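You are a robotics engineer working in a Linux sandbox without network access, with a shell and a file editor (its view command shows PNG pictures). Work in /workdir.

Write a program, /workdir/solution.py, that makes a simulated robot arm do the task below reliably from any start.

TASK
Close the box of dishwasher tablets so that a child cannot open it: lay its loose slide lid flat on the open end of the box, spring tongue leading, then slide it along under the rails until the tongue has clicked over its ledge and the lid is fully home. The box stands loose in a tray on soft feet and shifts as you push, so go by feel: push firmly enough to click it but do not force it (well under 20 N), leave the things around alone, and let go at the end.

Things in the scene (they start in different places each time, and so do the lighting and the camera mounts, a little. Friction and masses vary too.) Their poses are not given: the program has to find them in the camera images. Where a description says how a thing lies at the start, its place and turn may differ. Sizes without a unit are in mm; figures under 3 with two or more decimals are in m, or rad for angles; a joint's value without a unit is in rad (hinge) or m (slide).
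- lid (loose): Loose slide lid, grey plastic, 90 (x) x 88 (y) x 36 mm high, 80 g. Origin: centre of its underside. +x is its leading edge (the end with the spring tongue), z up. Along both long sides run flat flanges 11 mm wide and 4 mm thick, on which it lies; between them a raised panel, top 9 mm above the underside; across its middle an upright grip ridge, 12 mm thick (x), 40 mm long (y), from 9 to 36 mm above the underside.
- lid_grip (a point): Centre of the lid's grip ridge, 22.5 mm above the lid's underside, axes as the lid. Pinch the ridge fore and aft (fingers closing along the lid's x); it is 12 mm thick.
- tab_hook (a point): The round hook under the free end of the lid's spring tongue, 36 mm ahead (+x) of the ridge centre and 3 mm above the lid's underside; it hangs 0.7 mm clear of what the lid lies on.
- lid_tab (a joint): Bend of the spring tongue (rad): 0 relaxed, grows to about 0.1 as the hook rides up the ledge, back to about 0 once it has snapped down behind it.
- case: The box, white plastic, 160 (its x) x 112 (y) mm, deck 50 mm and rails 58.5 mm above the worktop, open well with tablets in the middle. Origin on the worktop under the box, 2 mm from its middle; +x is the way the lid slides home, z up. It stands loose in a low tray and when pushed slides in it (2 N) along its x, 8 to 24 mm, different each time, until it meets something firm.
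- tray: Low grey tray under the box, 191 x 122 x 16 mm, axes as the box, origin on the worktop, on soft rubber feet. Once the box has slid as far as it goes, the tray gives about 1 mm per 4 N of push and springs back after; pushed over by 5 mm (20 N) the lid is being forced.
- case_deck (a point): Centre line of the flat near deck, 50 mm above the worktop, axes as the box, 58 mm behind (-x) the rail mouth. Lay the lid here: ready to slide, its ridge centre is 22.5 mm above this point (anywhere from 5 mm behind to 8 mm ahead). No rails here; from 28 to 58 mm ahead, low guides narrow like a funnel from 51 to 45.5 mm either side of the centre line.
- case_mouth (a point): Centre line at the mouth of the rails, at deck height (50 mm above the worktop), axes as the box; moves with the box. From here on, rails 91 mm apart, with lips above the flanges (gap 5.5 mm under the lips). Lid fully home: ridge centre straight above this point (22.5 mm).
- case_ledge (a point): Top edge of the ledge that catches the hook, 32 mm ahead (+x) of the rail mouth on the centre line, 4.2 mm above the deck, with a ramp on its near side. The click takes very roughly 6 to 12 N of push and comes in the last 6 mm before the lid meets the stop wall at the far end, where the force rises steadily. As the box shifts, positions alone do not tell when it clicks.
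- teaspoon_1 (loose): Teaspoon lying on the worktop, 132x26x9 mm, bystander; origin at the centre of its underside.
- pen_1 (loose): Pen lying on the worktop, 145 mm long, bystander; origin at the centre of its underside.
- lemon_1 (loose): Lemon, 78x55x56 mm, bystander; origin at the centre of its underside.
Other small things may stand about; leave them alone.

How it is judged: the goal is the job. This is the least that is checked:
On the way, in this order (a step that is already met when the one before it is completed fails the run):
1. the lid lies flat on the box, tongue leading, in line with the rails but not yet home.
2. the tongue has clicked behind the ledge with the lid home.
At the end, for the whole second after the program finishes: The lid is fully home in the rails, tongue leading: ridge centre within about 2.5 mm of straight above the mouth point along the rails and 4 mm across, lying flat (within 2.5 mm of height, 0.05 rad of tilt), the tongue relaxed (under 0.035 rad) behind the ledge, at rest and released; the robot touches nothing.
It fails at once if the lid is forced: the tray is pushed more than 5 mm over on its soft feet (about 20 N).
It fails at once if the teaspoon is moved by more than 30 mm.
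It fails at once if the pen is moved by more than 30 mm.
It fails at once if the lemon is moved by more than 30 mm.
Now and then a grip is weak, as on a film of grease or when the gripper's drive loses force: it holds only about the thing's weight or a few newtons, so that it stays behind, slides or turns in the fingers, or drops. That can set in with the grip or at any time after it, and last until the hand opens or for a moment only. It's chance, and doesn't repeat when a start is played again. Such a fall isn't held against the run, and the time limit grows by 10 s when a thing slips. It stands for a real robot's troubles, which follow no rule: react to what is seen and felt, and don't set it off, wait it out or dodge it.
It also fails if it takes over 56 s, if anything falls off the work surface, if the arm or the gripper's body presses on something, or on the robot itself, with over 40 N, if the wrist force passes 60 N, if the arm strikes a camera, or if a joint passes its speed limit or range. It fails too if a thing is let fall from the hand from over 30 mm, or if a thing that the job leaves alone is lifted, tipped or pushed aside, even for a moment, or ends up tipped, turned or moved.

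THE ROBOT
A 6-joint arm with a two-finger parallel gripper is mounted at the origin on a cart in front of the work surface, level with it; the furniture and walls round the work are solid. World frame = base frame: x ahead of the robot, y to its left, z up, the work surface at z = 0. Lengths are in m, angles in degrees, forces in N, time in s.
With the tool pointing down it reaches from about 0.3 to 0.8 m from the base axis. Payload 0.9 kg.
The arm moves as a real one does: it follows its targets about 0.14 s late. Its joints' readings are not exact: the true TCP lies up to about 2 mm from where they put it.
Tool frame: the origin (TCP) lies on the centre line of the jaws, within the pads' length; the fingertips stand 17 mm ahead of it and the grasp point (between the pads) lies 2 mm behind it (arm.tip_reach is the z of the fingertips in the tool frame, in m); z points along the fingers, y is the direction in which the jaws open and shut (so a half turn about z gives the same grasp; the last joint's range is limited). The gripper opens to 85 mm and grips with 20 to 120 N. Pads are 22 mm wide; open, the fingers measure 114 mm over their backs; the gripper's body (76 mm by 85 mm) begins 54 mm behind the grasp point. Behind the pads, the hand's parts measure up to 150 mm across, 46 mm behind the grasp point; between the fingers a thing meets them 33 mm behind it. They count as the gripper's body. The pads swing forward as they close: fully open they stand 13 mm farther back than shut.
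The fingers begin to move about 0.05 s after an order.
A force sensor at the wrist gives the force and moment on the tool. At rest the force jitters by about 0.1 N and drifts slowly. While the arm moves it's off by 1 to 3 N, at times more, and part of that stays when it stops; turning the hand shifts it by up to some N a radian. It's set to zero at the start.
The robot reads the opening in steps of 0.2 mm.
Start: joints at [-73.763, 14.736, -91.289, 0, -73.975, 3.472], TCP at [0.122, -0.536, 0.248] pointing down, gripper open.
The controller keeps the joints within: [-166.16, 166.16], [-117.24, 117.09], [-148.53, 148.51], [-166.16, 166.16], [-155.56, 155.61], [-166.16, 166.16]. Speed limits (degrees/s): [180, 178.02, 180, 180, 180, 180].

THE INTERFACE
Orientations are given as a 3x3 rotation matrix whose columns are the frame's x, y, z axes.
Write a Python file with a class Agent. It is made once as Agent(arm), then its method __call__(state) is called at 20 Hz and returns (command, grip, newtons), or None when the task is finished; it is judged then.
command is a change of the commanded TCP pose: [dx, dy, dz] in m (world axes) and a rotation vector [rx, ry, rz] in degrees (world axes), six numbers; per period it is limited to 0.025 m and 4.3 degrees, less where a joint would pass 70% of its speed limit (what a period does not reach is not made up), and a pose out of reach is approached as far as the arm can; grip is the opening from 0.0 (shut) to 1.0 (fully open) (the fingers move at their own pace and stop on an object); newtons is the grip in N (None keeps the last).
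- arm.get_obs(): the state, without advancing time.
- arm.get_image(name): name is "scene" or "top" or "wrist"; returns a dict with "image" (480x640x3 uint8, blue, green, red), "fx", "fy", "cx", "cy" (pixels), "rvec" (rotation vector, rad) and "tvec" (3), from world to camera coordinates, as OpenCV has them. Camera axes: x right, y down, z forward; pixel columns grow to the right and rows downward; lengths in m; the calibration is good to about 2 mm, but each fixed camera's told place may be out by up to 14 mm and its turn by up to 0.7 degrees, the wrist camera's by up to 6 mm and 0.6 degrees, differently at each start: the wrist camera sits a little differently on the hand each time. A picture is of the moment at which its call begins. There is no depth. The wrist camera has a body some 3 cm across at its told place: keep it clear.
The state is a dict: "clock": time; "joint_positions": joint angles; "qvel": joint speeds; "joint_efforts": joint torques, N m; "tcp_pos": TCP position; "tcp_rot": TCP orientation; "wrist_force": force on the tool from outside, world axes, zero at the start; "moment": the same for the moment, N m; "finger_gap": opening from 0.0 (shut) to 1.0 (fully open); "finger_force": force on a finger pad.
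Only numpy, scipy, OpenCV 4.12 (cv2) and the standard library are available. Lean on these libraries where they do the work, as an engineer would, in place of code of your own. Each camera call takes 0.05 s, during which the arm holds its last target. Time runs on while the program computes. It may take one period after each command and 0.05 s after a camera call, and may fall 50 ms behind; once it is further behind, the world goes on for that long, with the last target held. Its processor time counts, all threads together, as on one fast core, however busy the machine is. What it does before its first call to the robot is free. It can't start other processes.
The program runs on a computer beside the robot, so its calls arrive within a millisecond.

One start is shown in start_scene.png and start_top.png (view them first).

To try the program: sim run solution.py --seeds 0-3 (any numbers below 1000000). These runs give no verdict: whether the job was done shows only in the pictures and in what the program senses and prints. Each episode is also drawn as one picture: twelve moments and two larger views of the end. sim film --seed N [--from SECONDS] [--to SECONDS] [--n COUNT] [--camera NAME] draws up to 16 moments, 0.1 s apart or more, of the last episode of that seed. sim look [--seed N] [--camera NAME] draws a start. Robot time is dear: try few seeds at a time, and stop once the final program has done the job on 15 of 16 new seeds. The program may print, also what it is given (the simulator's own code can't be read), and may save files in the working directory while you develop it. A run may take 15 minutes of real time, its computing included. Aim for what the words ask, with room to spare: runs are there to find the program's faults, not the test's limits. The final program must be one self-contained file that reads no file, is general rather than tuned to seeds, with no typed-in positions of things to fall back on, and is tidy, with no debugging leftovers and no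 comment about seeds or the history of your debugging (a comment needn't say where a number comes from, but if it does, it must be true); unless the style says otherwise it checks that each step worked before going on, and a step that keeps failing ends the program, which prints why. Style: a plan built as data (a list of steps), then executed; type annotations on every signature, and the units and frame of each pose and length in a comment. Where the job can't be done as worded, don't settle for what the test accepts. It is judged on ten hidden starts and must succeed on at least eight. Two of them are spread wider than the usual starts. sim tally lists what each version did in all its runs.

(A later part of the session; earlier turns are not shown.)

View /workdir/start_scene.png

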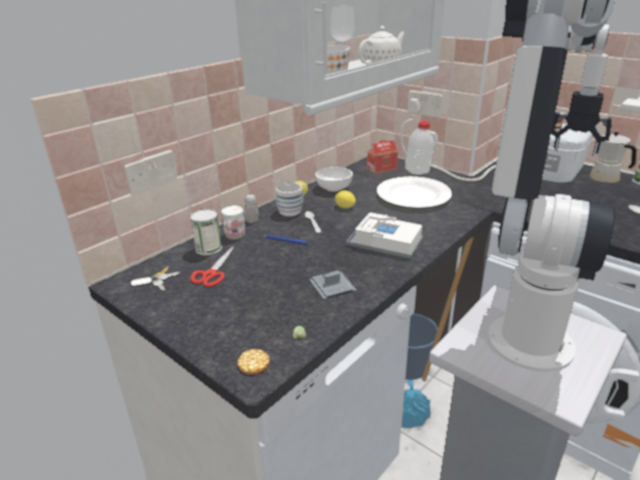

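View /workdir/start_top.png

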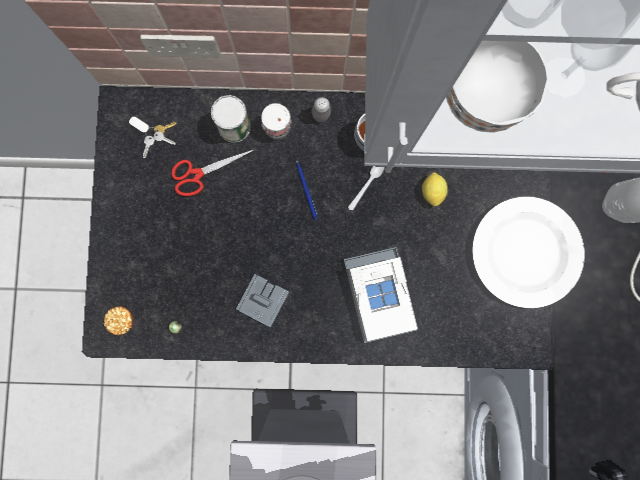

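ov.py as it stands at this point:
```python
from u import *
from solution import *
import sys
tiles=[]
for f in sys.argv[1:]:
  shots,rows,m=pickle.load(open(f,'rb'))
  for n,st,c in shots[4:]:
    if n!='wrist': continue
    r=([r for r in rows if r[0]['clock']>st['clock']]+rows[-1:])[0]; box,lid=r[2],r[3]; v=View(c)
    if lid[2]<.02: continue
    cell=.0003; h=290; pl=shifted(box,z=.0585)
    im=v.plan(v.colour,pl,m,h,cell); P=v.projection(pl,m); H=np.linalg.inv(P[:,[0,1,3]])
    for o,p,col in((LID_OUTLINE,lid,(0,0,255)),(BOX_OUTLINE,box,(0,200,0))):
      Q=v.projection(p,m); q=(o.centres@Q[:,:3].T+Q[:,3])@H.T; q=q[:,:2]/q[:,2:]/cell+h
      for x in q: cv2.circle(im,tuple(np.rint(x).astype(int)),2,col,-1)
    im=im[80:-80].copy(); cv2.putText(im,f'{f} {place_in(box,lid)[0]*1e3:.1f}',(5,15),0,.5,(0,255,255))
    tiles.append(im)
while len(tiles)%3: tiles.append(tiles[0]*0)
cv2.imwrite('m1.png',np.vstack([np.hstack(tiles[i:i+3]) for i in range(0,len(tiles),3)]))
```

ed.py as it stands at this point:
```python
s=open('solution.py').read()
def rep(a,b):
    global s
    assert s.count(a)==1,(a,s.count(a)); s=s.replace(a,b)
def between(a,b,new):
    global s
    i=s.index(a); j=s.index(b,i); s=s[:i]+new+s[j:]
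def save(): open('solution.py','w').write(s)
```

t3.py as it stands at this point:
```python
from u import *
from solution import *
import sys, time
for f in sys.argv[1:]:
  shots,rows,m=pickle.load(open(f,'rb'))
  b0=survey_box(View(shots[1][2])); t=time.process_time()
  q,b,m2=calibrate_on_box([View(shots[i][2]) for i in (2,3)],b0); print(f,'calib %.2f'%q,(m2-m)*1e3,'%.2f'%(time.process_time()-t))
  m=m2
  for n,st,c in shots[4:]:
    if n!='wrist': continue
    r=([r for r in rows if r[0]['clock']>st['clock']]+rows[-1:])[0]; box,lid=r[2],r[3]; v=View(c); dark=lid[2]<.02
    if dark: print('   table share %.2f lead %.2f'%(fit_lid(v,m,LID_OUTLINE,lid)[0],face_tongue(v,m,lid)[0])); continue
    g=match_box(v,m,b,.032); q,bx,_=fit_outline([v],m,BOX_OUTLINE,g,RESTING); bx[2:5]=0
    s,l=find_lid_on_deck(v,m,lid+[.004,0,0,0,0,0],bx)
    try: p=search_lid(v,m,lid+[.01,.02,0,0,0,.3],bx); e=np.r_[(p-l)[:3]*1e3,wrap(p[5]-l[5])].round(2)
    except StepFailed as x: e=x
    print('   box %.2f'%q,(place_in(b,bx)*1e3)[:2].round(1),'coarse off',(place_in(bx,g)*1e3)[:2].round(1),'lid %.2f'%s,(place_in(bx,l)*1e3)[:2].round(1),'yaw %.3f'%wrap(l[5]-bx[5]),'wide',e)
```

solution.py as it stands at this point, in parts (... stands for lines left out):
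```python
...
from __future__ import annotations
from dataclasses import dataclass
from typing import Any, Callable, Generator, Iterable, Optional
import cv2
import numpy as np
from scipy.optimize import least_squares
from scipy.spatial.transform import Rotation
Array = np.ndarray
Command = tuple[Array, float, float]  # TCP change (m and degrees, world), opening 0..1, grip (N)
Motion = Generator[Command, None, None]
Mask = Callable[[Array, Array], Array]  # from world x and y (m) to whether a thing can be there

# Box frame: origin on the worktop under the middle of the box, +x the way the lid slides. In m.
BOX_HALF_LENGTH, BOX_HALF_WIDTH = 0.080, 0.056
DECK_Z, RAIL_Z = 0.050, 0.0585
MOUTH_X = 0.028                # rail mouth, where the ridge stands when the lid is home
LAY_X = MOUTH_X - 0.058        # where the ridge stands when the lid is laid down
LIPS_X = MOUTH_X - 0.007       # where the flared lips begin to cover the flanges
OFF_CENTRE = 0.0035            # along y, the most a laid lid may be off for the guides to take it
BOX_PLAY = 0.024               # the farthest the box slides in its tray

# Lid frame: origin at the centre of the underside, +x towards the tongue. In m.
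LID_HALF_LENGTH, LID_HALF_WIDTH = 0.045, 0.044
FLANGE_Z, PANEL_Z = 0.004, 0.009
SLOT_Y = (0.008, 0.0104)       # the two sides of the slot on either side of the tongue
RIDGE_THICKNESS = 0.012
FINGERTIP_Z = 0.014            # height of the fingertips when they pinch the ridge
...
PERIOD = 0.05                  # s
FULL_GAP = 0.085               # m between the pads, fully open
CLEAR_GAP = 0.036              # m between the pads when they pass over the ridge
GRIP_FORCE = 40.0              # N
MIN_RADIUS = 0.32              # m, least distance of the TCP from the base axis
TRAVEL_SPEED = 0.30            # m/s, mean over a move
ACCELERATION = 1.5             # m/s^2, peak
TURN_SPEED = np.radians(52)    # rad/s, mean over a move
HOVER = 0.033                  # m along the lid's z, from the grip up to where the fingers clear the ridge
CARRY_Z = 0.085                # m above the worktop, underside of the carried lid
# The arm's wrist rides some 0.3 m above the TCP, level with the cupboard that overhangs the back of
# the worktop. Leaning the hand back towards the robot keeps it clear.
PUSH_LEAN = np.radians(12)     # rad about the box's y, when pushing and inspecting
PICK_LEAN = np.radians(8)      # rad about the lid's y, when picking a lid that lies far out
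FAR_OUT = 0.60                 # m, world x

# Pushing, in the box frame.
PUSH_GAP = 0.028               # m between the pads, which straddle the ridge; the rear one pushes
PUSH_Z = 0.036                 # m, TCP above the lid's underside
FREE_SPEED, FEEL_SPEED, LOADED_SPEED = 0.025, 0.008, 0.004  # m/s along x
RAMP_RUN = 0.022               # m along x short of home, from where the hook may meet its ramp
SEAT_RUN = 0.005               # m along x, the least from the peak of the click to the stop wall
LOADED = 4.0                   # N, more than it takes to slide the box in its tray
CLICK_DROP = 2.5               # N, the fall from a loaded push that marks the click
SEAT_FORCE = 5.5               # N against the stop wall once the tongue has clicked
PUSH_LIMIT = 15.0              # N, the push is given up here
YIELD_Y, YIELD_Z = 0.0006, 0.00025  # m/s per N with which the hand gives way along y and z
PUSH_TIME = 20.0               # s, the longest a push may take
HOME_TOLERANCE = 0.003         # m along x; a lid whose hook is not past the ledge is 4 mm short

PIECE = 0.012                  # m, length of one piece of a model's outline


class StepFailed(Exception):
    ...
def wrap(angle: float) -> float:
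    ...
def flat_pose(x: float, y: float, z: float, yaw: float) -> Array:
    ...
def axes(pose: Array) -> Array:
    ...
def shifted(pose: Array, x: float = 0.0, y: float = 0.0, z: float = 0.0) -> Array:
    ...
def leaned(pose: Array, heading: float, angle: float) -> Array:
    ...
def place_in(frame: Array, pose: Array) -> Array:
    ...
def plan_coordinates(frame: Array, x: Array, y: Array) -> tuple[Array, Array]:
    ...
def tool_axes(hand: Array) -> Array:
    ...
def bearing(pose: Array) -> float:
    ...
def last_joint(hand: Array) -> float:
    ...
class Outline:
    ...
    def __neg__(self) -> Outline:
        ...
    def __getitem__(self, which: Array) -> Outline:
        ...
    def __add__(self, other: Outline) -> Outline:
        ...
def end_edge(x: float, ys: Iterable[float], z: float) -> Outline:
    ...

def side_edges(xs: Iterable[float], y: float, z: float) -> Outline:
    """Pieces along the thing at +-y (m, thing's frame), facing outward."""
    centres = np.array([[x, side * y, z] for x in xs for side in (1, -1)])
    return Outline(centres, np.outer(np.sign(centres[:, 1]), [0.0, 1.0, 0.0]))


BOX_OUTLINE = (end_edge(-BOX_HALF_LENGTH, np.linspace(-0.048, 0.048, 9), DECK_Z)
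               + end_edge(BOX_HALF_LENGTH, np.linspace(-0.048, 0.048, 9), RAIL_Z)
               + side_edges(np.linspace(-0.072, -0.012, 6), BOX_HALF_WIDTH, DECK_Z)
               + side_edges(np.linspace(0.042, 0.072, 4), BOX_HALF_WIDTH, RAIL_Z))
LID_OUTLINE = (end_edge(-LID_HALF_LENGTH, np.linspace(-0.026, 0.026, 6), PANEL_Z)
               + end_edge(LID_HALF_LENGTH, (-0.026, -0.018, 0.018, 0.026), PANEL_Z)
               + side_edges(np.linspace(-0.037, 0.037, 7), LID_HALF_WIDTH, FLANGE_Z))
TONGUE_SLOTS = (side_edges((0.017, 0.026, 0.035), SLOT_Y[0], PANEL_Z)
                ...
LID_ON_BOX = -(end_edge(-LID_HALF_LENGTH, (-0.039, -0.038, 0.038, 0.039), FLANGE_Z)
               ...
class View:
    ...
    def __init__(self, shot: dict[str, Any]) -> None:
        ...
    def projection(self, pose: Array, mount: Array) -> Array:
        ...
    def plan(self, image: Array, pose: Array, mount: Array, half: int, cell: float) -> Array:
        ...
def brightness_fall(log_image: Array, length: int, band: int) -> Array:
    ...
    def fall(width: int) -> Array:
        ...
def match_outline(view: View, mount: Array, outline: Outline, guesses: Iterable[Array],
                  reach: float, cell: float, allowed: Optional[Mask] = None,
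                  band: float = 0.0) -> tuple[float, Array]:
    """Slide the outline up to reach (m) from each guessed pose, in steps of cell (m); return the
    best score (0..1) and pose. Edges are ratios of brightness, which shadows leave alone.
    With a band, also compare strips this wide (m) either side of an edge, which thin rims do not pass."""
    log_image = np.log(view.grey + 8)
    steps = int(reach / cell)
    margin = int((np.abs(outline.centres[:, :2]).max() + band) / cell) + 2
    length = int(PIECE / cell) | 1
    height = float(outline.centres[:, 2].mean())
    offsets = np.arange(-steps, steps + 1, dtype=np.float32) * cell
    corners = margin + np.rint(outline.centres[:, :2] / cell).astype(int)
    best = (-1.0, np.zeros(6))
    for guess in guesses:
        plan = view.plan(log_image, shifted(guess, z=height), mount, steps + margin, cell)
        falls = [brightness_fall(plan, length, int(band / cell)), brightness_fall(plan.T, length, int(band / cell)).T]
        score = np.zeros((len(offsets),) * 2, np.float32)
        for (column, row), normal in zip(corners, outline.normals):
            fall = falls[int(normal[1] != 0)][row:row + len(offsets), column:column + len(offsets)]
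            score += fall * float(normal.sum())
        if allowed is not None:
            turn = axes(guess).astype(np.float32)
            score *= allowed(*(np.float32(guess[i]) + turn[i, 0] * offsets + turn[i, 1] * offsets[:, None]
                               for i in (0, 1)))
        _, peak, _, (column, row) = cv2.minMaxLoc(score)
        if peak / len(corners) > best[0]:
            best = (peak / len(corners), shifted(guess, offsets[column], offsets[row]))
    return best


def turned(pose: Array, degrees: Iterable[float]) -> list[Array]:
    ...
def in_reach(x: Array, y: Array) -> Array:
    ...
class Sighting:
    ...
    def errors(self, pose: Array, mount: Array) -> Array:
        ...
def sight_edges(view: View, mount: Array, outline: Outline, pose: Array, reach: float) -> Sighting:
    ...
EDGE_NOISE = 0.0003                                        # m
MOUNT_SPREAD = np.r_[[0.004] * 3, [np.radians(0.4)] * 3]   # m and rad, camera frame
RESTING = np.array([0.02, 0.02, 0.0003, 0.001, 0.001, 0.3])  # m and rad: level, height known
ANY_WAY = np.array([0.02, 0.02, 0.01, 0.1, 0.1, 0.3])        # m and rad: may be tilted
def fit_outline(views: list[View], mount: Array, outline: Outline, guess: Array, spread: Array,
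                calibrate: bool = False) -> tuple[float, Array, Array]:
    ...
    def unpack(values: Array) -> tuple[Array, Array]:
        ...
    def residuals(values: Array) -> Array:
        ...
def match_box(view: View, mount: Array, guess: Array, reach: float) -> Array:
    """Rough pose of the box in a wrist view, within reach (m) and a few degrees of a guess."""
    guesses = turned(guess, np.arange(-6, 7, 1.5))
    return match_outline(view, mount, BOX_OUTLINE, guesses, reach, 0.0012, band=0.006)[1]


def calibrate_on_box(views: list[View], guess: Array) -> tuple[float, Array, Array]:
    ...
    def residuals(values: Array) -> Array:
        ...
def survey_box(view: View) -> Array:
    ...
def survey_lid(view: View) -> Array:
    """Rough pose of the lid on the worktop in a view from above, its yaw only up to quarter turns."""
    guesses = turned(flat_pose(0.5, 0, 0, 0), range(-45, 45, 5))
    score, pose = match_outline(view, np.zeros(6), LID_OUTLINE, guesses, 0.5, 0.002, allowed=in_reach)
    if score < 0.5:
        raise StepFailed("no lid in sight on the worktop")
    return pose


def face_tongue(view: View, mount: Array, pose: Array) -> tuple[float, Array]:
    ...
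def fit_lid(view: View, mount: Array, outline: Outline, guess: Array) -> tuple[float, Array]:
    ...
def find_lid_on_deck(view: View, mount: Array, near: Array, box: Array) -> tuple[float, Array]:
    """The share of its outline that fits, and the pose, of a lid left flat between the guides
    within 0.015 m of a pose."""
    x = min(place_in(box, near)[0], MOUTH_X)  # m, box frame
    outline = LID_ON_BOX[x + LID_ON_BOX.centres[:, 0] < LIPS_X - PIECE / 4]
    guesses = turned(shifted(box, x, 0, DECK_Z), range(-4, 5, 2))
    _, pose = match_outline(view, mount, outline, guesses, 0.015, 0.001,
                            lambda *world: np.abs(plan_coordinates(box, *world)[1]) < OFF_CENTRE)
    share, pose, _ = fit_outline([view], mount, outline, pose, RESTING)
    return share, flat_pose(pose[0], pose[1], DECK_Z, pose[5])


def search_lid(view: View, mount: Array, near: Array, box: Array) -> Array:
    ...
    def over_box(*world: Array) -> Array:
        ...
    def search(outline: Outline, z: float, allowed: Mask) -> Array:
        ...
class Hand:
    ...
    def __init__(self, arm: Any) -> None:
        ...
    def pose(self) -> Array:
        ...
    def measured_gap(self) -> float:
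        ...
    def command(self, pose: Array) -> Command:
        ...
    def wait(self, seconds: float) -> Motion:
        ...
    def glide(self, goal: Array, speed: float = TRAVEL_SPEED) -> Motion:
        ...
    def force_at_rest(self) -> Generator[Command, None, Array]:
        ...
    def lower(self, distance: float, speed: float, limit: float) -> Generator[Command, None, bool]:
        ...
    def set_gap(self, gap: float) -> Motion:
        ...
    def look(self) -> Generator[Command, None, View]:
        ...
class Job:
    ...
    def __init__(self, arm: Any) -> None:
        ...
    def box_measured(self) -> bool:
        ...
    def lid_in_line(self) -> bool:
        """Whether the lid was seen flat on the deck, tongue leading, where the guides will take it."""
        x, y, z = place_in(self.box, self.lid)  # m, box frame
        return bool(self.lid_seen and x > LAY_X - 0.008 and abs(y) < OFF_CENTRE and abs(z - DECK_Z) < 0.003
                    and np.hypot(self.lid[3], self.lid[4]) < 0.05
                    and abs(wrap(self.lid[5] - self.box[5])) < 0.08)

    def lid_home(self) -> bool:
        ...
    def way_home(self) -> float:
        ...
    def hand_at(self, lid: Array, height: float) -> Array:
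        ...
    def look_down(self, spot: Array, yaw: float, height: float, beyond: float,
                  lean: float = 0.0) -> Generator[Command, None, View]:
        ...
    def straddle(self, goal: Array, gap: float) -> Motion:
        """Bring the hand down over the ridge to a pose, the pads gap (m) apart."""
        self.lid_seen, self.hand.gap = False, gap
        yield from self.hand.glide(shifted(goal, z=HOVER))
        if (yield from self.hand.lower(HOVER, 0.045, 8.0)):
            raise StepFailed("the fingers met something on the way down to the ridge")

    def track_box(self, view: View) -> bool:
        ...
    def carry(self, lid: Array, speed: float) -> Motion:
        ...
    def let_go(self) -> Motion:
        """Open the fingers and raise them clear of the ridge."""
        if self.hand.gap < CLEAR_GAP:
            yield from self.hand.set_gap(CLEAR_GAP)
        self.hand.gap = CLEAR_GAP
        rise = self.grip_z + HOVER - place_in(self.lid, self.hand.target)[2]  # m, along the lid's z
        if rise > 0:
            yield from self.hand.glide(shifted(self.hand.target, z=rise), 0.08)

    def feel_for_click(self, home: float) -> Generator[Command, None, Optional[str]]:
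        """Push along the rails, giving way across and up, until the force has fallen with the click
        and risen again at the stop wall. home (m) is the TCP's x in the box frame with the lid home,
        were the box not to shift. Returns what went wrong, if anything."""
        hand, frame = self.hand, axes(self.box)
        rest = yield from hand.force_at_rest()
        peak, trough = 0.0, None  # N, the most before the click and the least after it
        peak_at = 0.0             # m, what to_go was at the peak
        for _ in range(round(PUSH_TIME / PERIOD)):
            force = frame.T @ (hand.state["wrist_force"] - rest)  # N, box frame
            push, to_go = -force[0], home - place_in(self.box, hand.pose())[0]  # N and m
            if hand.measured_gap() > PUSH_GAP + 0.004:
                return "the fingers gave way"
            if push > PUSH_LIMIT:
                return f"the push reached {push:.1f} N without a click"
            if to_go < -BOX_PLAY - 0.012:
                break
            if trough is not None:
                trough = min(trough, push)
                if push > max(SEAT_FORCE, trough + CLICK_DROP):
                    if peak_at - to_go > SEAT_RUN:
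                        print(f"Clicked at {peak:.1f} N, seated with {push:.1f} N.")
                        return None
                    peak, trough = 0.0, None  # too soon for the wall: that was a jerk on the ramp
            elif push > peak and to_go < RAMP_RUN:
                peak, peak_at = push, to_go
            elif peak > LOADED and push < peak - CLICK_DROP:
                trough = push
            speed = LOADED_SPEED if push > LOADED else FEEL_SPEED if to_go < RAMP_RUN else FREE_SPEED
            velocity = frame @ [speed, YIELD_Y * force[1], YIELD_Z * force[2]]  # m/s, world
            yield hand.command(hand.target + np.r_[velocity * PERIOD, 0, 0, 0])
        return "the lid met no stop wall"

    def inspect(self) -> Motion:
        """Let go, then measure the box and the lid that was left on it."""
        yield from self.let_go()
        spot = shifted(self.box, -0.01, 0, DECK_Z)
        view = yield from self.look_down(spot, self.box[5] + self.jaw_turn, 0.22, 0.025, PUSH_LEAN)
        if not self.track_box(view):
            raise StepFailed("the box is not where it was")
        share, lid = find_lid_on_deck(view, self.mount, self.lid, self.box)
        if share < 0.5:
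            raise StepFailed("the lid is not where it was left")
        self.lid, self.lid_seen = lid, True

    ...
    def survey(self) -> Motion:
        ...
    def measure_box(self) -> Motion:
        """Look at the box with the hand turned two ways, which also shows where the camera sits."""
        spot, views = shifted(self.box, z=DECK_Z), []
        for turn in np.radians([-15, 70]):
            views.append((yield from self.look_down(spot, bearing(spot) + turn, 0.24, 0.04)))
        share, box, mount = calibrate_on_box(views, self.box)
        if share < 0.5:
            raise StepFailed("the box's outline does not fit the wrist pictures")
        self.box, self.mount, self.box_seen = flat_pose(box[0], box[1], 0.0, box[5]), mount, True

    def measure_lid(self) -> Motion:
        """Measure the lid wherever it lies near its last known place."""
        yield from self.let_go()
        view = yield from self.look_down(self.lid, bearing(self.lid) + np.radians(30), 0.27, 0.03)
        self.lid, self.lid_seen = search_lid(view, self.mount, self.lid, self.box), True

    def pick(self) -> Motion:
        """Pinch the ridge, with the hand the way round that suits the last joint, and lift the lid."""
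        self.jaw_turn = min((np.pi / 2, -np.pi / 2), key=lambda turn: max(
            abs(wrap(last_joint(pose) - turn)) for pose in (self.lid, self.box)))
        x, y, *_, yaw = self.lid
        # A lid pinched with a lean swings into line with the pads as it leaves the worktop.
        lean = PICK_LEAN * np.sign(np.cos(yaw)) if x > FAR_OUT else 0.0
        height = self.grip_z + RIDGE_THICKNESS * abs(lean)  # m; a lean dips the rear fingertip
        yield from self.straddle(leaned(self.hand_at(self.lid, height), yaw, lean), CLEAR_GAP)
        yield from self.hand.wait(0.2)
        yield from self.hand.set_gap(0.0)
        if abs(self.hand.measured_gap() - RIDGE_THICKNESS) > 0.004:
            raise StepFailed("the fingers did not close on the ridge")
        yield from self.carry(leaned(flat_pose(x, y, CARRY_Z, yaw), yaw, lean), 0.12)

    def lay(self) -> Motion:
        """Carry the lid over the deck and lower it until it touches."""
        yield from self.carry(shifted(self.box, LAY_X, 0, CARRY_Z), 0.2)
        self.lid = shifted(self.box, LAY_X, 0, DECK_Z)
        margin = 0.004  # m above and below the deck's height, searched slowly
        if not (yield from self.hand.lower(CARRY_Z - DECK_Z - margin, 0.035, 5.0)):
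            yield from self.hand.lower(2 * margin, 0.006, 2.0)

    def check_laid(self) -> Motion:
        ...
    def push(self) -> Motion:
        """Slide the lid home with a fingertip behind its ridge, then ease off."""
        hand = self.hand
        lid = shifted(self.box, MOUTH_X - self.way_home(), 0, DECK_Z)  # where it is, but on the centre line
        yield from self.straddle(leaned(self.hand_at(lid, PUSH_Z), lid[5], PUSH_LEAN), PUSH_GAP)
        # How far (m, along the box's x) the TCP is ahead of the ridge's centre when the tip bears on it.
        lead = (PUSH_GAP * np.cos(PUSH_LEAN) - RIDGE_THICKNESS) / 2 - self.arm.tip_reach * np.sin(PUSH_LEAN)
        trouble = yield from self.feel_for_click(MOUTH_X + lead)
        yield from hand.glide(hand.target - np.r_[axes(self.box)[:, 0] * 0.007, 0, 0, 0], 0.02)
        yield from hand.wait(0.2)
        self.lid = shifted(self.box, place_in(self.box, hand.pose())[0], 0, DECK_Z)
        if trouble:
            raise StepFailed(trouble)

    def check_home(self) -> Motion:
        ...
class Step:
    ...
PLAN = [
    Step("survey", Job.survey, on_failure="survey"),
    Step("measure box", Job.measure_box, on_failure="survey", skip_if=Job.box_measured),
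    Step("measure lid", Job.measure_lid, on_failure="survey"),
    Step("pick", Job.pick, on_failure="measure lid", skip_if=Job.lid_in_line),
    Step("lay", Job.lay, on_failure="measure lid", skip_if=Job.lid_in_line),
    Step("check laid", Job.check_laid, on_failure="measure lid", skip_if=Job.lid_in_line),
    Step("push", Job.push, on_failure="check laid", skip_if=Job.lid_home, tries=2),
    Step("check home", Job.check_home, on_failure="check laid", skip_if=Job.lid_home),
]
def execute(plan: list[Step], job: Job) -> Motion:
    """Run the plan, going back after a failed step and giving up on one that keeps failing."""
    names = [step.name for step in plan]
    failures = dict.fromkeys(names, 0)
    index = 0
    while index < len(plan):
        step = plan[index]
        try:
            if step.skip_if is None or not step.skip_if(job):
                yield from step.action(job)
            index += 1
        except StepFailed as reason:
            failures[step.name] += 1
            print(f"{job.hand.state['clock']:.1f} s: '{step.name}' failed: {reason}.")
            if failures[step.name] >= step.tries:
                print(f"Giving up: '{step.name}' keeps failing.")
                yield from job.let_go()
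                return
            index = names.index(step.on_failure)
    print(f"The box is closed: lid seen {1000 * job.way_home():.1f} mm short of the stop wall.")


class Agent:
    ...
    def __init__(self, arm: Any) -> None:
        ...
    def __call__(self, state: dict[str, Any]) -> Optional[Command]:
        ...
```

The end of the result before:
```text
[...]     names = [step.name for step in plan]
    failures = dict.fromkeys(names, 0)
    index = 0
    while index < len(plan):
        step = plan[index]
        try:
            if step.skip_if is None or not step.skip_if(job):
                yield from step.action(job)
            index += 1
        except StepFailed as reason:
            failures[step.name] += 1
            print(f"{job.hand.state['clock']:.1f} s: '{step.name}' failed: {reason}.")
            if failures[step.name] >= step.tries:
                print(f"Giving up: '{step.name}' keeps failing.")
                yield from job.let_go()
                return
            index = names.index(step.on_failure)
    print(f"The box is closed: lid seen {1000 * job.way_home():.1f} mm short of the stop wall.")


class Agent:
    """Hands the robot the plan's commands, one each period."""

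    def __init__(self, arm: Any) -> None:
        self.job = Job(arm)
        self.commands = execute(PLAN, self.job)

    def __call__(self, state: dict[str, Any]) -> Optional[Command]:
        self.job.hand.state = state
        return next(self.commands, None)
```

```bash
cd /workdir; python3 ov.py d/r_41349.pkl d/r_40152.pkl d/r_98327.pkl
```

View /workdir/m1.png

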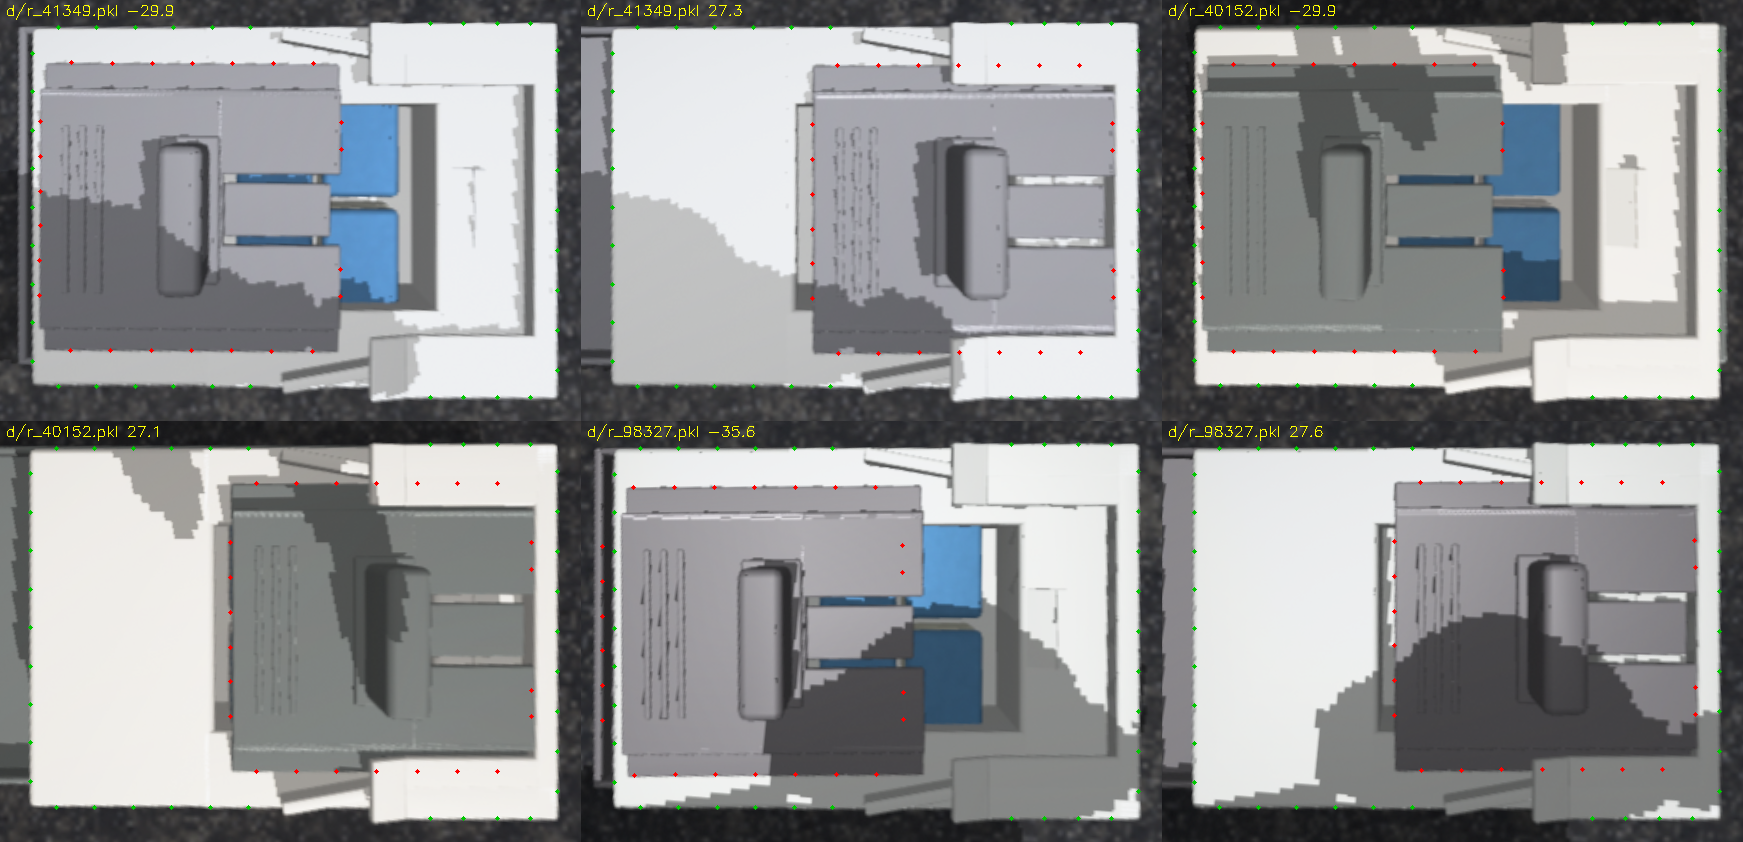

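```bash
cd /workdir; python3 - <<'E'
from ed import *
between("    x = min(place_in(box, near)[0], MOUTH_X)","    share, pose, _ = fit_outline([view], mount, outline, pose, RESTING)\n    return share, flat_pose(pose[0], pose[1], DECK_Z",'''    def on_deck(*world: Array) -> Array:
        x, y = plan_coordinates(box, *world)
        return (x > LAY_X - OFF_PLACE) & (np.abs(y) < OFF_PLACE)

    along = min(place_in(box, near)[0], MOUTH_X)  # m, box frame
    outline = LID_ON_BOX[along + LID_ON_BOX.centres[:, 0] < LIPS_X]
    guesses = turned(shifted(box, along, 0, DECK_Z), range(-4, 5, 2))
    _, pose = match_outline(view, mount, outline, guesses, 0.015, 0.001, on_deck)
''')
rep("OFF_CENTRE = 0.0035            # along y, the most a laid lid may be off for the guides to take it","OFF_PLACE = 0.0035             # the most a laid lid may lie behind LAY_X or off the centre line")
rep("x > LAY_X - 0.008 and abs(y) < OFF_CENTRE and abs(z - DECK_Z) < 0.003\n                    and np.hypot(self.lid[3], self.lid[4]) < 0.05\n                    and abs(wrap(self.lid[5] - self.box[5])) < 0.08)",
    "x > LAY_X - OFF_PLACE and abs(y) < OFF_PLACE\n                    and abs(z - DECK_Z) < 0.003 and tilt < 0.05 and turn < 0.08)")
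rep("  # m, box frame\n        return bool(","  # m, box frame\n        tilt, turn = np.hypot(self.lid[3], self.lid[4]), abs(wrap(self.lid[5] - self.box[5]))  # rad\n        return bool(")
rep("if score < 0.5:","if score < 0.75:")
rep("PUSH_GAP = 0.028","PUSH_GAP = 0.031")
rep("LOADED = 4.0 ","LOADED = 3.5 ")
rep("        falls = [brightness_fall(plan, length, int(band / cell)), brightness_fall(plan.T, length, int(band / cell)).T]\n","        falls = [brightness_fall(plan, length, strip), brightness_fall(plan.T, length, strip).T]\n")
rep("    length = int(PIECE / cell) | 1\n","    length, strip = int(PIECE / cell) | 1, int(band / cell)  # cells\n")
rep("BOX_OUTLINE = (","# The top edges of the two things, in m in their own frames.\nBOX_OUTLINE = (")
rep("            if hand.measured_gap() > PUSH_GAP + 0.004:","            if hand.measured_gap() > PUSH_GAP + 0.004:  # m")
rep("            if to_go < -BOX_PLAY - 0.012:","            if to_go < -BOX_PLAY - 0.012:  # m along x, beyond the box's play and the tray's give")
rep("spot = shifted(self.box, -0.01, 0, DECK_Z)","spot = shifted(self.box, -0.01, 0, DECK_Z)  # m, box frame: above the lid, laid or home")
rep("RIDGE_THICKNESS) > 0.004:","RIDGE_THICKNESS) > 0.004:  # m")
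rep("        yield from hand.glide(hand.target - np.r_[axes(self.box)[:, 0] * 0.007, 0, 0, 0], 0.02)","        yield from hand.glide(hand.target - np.r_[axes(self.box)[:, 0] * EASE_OFF, 0, 0, 0], 0.02)")
rep("PUSH_TIME = ","EASE_OFF = 0.007               # m back along x, to unload the fingertip after a push\nPUSH_TIME = ")
rep("match_outline(view, mount, BOX_OUTLINE, guesses, reach, 0.0012, band=0.006)","match_outline(view, mount, BOX_OUTLINE, guesses, reach, cell=0.0012, band=0.006)")
rep('''print(f"The box is closed: lid seen {1000 * job.way_home():.1f} mm short of the stop wall.")''','''print(f"The box is closed: the lid is seen {1000 * abs(job.way_home()):.1f} mm from home.")''')
rep("self.box[5] + self.jaw_turn, 0.22, 0.025, PUSH_LEAN)","self.box[5] + self.jaw_turn, height=0.22, beyond=0.025,\n                                         lean=PUSH_LEAN)")
rep("bearing(spot) + turn, 0.24, 0.04)","bearing(spot) + turn, height=0.24, beyond=0.04)")
rep("        view = yield from self.look_down(self.lid, bearing(self.lid) + np.radians(30), 0.27, 0.03)","        yaw = bearing(self.lid) + np.radians(30)  # rad, world; puts the TCP between lid and base\n        view = yield from self.look_down(self.lid, yaw, height=0.27, beyond=0.03)")
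rep("self.hand.lower(HOVER, 0.045, 8.0)","self.hand.lower(HOVER, speed=0.045, limit=8.0)")
rep("margin, 0.035, 5.0)","margin, speed=0.035, limit=5.0)")
rep("margin, 0.006, 2.0)","margin, speed=0.006, limit=2.0)")
rep("yaw, lean), 0.12)","yaw, lean), speed=0.12)")
rep("CARRY_Z), 0.2)","CARRY_Z), speed=0.2)")
rep("z=rise), 0.08)","z=rise), speed=0.08)")
rep("0, 0, 0], 0.02)","0, 0, 0], speed=0.02)")
save()
E
sed -n 268,400p solution.py; OMP_NUM_THREADS=1 python3 t3.py d/s2.pkl d/r_[1-9]*.pkl | grep '^   box' | cut -c1-100
```

```text
    def errors(self, pose: Array, mount: Array) -> Array:
        """How far (m, along the normals) the edges seen lie from those of the thing at pose."""
        projection = self.view.projection(pose, mount)
        inverse = np.linalg.inv(projection[:, :3])
        eye, rays = -inverse @ projection[:, 3], self.pixels @ inverse.T
        points = eye + rays * ((self.outline.centres[:, 2] - eye[2]) / rays[:, 2])[:, None]
        return np.sum((points - self.outline.centres) * self.outline.normals, axis=1)


def sight_edges(view: View, mount: Array, outline: Outline, pose: Array, reach: float) -> Sighting:
    """Find the sharpest edge within reach (m) of each piece of the outline at pose."""
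    spacing = 0.0002  # m between samples across an edge
    across = np.arange(-reach - 0.001, reach + 0.001, spacing)
    along = np.linspace(-PIECE / 2, PIECE / 2, 15)
    tangents = np.cross(outline.normals, [0.0, 0.0, 1.0])
    points = (outline.centres[:, None, None] + outline.normals[:, None, None] * across[:, None]
              + tangents[:, None, None] * along[:, None, None])
    projection = view.projection(pose, mount)
    pixels = points @ projection[:, :3].T + projection[:, 3]
    maps = (pixels[..., :2] / pixels[..., 2:]).astype(np.float32).reshape(-1, len(across), 2)
    samples = cv2.remap(view.grey, maps, None, cv2.INTER_LINEAR, borderValue=np.nan)
    samples = samples.reshape(points.shape[:3])
    # The fall in brightness over 1.2 mm, as a share of the brighter side; the median along the
    # piece rejects speckle and the ragged edges of shadows.
    inner, outer = samples[..., :-6], samples[..., 6:]
    bright = np.maximum(inner, outer).mean(axis=1) + 8
    falls = np.nan_to_num(np.median(inner - outer, axis=1))
    contrast = np.nan_to_num(falls / bright)
    places = across[3:-3]
    found, offsets = [], []
    for index, peak in enumerate(np.argmax(falls * (1 - 0.4 * (places / reach) ** 2), axis=1)):
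        if contrast[index, peak] > 0.08:
            window = slice(max(peak - 4, 0), peak + 5)
            weights = np.maximum(falls[index, window] - 0.5 * falls[index, peak], 0)
            found.append(index)
            offsets.append(np.average(places[window], weights=weights))
    seen = outline[np.array(found, int)]
    edge_points = seen.centres + seen.normals * np.array(offsets)[:, None]
    return Sighting(view, seen, edge_points @ projection[:, :3].T + projection[:, 3])


EDGE_NOISE = 0.0003                                        # m
MOUNT_SPREAD = np.r_[[0.004] * 3, [np.radians(0.4)] * 3]   # m and rad, camera frame
RESTING = np.array([0.02, 0.02, 0.0003, 0.001, 0.001, 0.3])  # m and rad: level, height known
ANY_WAY = np.array([0.02, 0.02, 0.01, 0.1, 0.1, 0.3])        # m and rad: may be tilted


def fit_outline(views: list[View], mount: Array, outline: Outline, guess: Array, spread: Array,
                calibrate: bool = False) -> tuple[float, Array, Array]:
    """Refine a pose that is known to within spread, and with calibrate the camera's mount too.
    Returns the share of the outline that fits, the pose and the mount."""
    sightings: list[Sighting] = []

    def unpack(values: Array) -> tuple[Array, Array]:
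        return guess + values[:6] * spread, values[6:] * MOUNT_SPREAD if calibrate else mount

    def residuals(values: Array) -> Array:
        errors = np.concatenate([s.errors(*unpack(values)) for s in sightings]) / EDGE_NOISE
        return np.r_[np.sign(errors) * np.sqrt(np.log1p(errors ** 2)), values]  # Cauchy loss

    values = np.r_[np.zeros(6), mount / MOUNT_SPREAD] if calibrate else np.zeros(6)
    for reach in (0.003, 0.0015):  # m
        pose, mount = unpack(values)
        sightings = [sight_edges(view, mount, outline, pose, reach) for view in views]
        values = least_squares(residuals, values, method="lm", ftol=1e-4, max_nfev=300).x
    pose, mount = unpack(values)
    fitting = sum(np.count_nonzero(np.abs(s.errors(pose, mount)) < 0.0007) for s in sightings)
    return fitting / (len(views) * len(outline.centres)), pose, mount


def match_box(view: View, mount: Array, guess: Array, reach: float) -> Array:
    """Rough pose of the box in a wrist view, within reach (m) and a few degrees of a guess."""
    guesses = turned(guess, np.arange(-6, 7, 1.5))
    return match_outline(view, mount, BOX_OUTLINE, guesses, reach, cell=0.0012, band=0.006)[1]


def calibrate_on_box(views: list[View], guess: Array) -> tuple[float, Array, Array]:
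    """Fit the box's pose and the wrist camera's mount to views with the hand turned different
    ways. Returns the share of the outline that fits, the pose and the mount."""
    told = np.zeros(6)
    sightings, poses = [], []
    for view in views:
        pose = match_box(view, told, guess, 0.045)
        _, pose, _ = fit_outline([view], told, BOX_OUTLINE, pose, RESTING + [0, 0, 0.005, 0.01, 0.01, 0])
        sightings.append(sight_edges(view, told, BOX_OUTLINE, pose, 0.0015))
        poses.append(pose)
    x, y, _, _, _, yaw = np.mean(poses, axis=0)

    def residuals(values: Array) -> Array:
        pose, mount = flat_pose(values[0], values[1], 0.0, values[2]), values[3:]
        errors = np.concatenate([s.errors(pose, mount) for s in sightings])
        return np.r_[errors / EDGE_NOISE, mount / MOUNT_SPREAD]

    values = least_squares(residuals, np.r_[x, y, yaw, told], loss="soft_l1", x_scale="jac", ftol=1e-4).x
    pose = flat_pose(values[0], values[1], 0.0, values[2])
    return fit_outline(views, values[3:], BOX_OUTLINE, pose, RESTING, calibrate=True)


def survey_box(view: View) -> Array:
    """Rough pose of the box in a view from above. The blue tablets show where to look, and which
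    end is which, as they lie ahead of the middle."""
    told, cell, half = np.zeros(6), 0.002, 400  # m per cell, cells either side of the base axis
    blue, _, red = cv2.split(view.plan(view.colour, flat_pose(0, 0, DECK_Z, 0), told, half, cell).astype(np.float32))
    places = np.arange(-half, half + 1) * cell
    tablets = ((blue > 1.4 * red + 8) & in_reach(places, places[:, None])).astype(np.float32)
    _, density, _, (column, row) = cv2.minMaxLoc(cv2.GaussianBlur(tablets, (0, 0), 0.018 / cell))
    if density < 0.3:
        raise StepFailed("no box of tablets in sight")
    middle = flat_pose(places[column], places[row], 0, 0)
    score, pose = match_outline(view, told, BOX_OUTLINE, turned(middle, range(-90, 90, 3)), 0.03, cell)
    if score < 0.6:
        raise StepFailed("no outline of a box round the tablets")
    return pose if place_in(pose, middle)[0] > 0 else turned(pose, [180])[0]


def survey_lid(view: View) -> Array:
    """Rough pose of the lid on the worktop in a view from above, its yaw only up to quarter turns."""
    guesses = turned(flat_pose(0.5, 0, 0, 0), range(-45, 45, 5))
    score, pose = match_outline(view, np.zeros(6), LID_OUTLINE, guesses, 0.5, 0.002, allowed=in_reach)
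    if score < 0.75:
        raise StepFailed("no lid in sight on the worktop")
    return pose


def face_tongue(view: View, mount: Array, pose: Array) -> tuple[float, Array]:
    """Of the lid's pose and its quarter turns, the one with the slots ahead, and by how much its
    score (0..1) leads."""
    options = turned(pose, (0, 90, 180, -90))
    scores = [match_outline(view, mount, TONGUE_SLOTS, [option], 0.002, 0.0006)[0] for option in options]
    order = np.argsort(scores)
    return scores[order[-1]] - scores[order[-2]], options[order[-1]]


   box 1.00 [0.3 0.2] coarse off [ 0.9 -0.2] lid 0.91 [-29.8   0.2] yaw -0.005 wide [ 0.    0.01  0.
   box 1.00 [14.4  0.2] coarse off [1.2 1. ] lid 0.70 [17.8 -0. ] yaw -0.005 wide no lid, right way 
   box 1.00 [14.3  0.3] coarse off [1.3 0.9] lid 0.80 [27.6 -0.2] yaw 0.001 wide no lid, right way u
   box 0.97 [-0.4  0.6] coarse off [ 0.4 -0.6] lid 1.00 [-31.1   1.5] yaw -0.006 wide [-0.03  0.01  
   box 0.89 [8.9 0.5] coarse off [ 1.9 -0.5] lid 1.00 [27.3  0.7] yaw 0.001 wide no lid, right way u
   box 1.00 [-0.6  0.2] coarse off [ 1.8 -0.1] lid 0.95 [-29.8  -0.1] yaw -0.002 wide [-0.03 -0.    
   box 1.00 [16.6  0.2] coarse off [1.4 0.3] lid 1.00 [27.1 -0.5] yaw 0.000 wide no lid, right way u
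   box 1.00 [-0.  -0.1] coarse off [1.2 0.1] lid 1.00 [-29.9  -0.5] yaw 0.004 wide [-0.01 -0.    0. 
   box 1.00 [11.7 -0.1] coarse off [1.5 0.1] lid 1.00 [27.3  0.1] yaw -0.004 wide no lid, right way 
   box 1.00 [-0.4  0.4] coarse off [ 1.6 -0.4] lid 1.00 [-29.6   0.3] yaw 0.003 wide [-0.01  0.    0
   box 1.00 [21.4  0.4] coarse off [ 1.4 -0.4] lid 1.00 [27.4  0.6] yaw 0.003 wide no lid, right way
   box 0.97 [-0.4  0.1] coarse off [ 1.6 -0.1] lid 1.00 [-29.9   0.5] yaw -0.006 wide [ 0.01 -0.    
   box 0.97 [14.1  0.1] coarse off [ 1.5 -0.1] lid 0.80 [27.4  1.2] yaw -0.000 wide no lid, right wa
   box 1.00 [-0.  -0.1] coarse off [1.2 0.1] lid 1.00 [-30.   -0.5] yaw 0.006 wide [-0.  0.  0.  0.]
   box 1.00 [20.6 -0.1] coarse off [2.2 0.1] lid 1.00 [27.6  0.8] yaw -0.001 wide no lid, right way 
   box 1.00 [-0.2  0.5] coarse off [ 1.4 -0.5] lid 1.00 [-29.7   0.2] yaw -0.003 wide [ 0.01  0.    
   box 1.00 [22.5  0.5] coarse off [ 1.5 -0.5] lid 1.00 [27.6 -1.3] yaw 0.000 wide no lid, right way
   box 1.00 [-0.9 -0. ] coarse off [2.1 0. ] lid 1.00 [-29.5   0.4] yaw -0.007 wide [-0.02  0.    0.
   box 1.00 [8.4 0. ] coarse off [ 1.2 -0. ] lid 1.00 [27.5 -1. ] yaw -0.003 wide no lid, right way
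```

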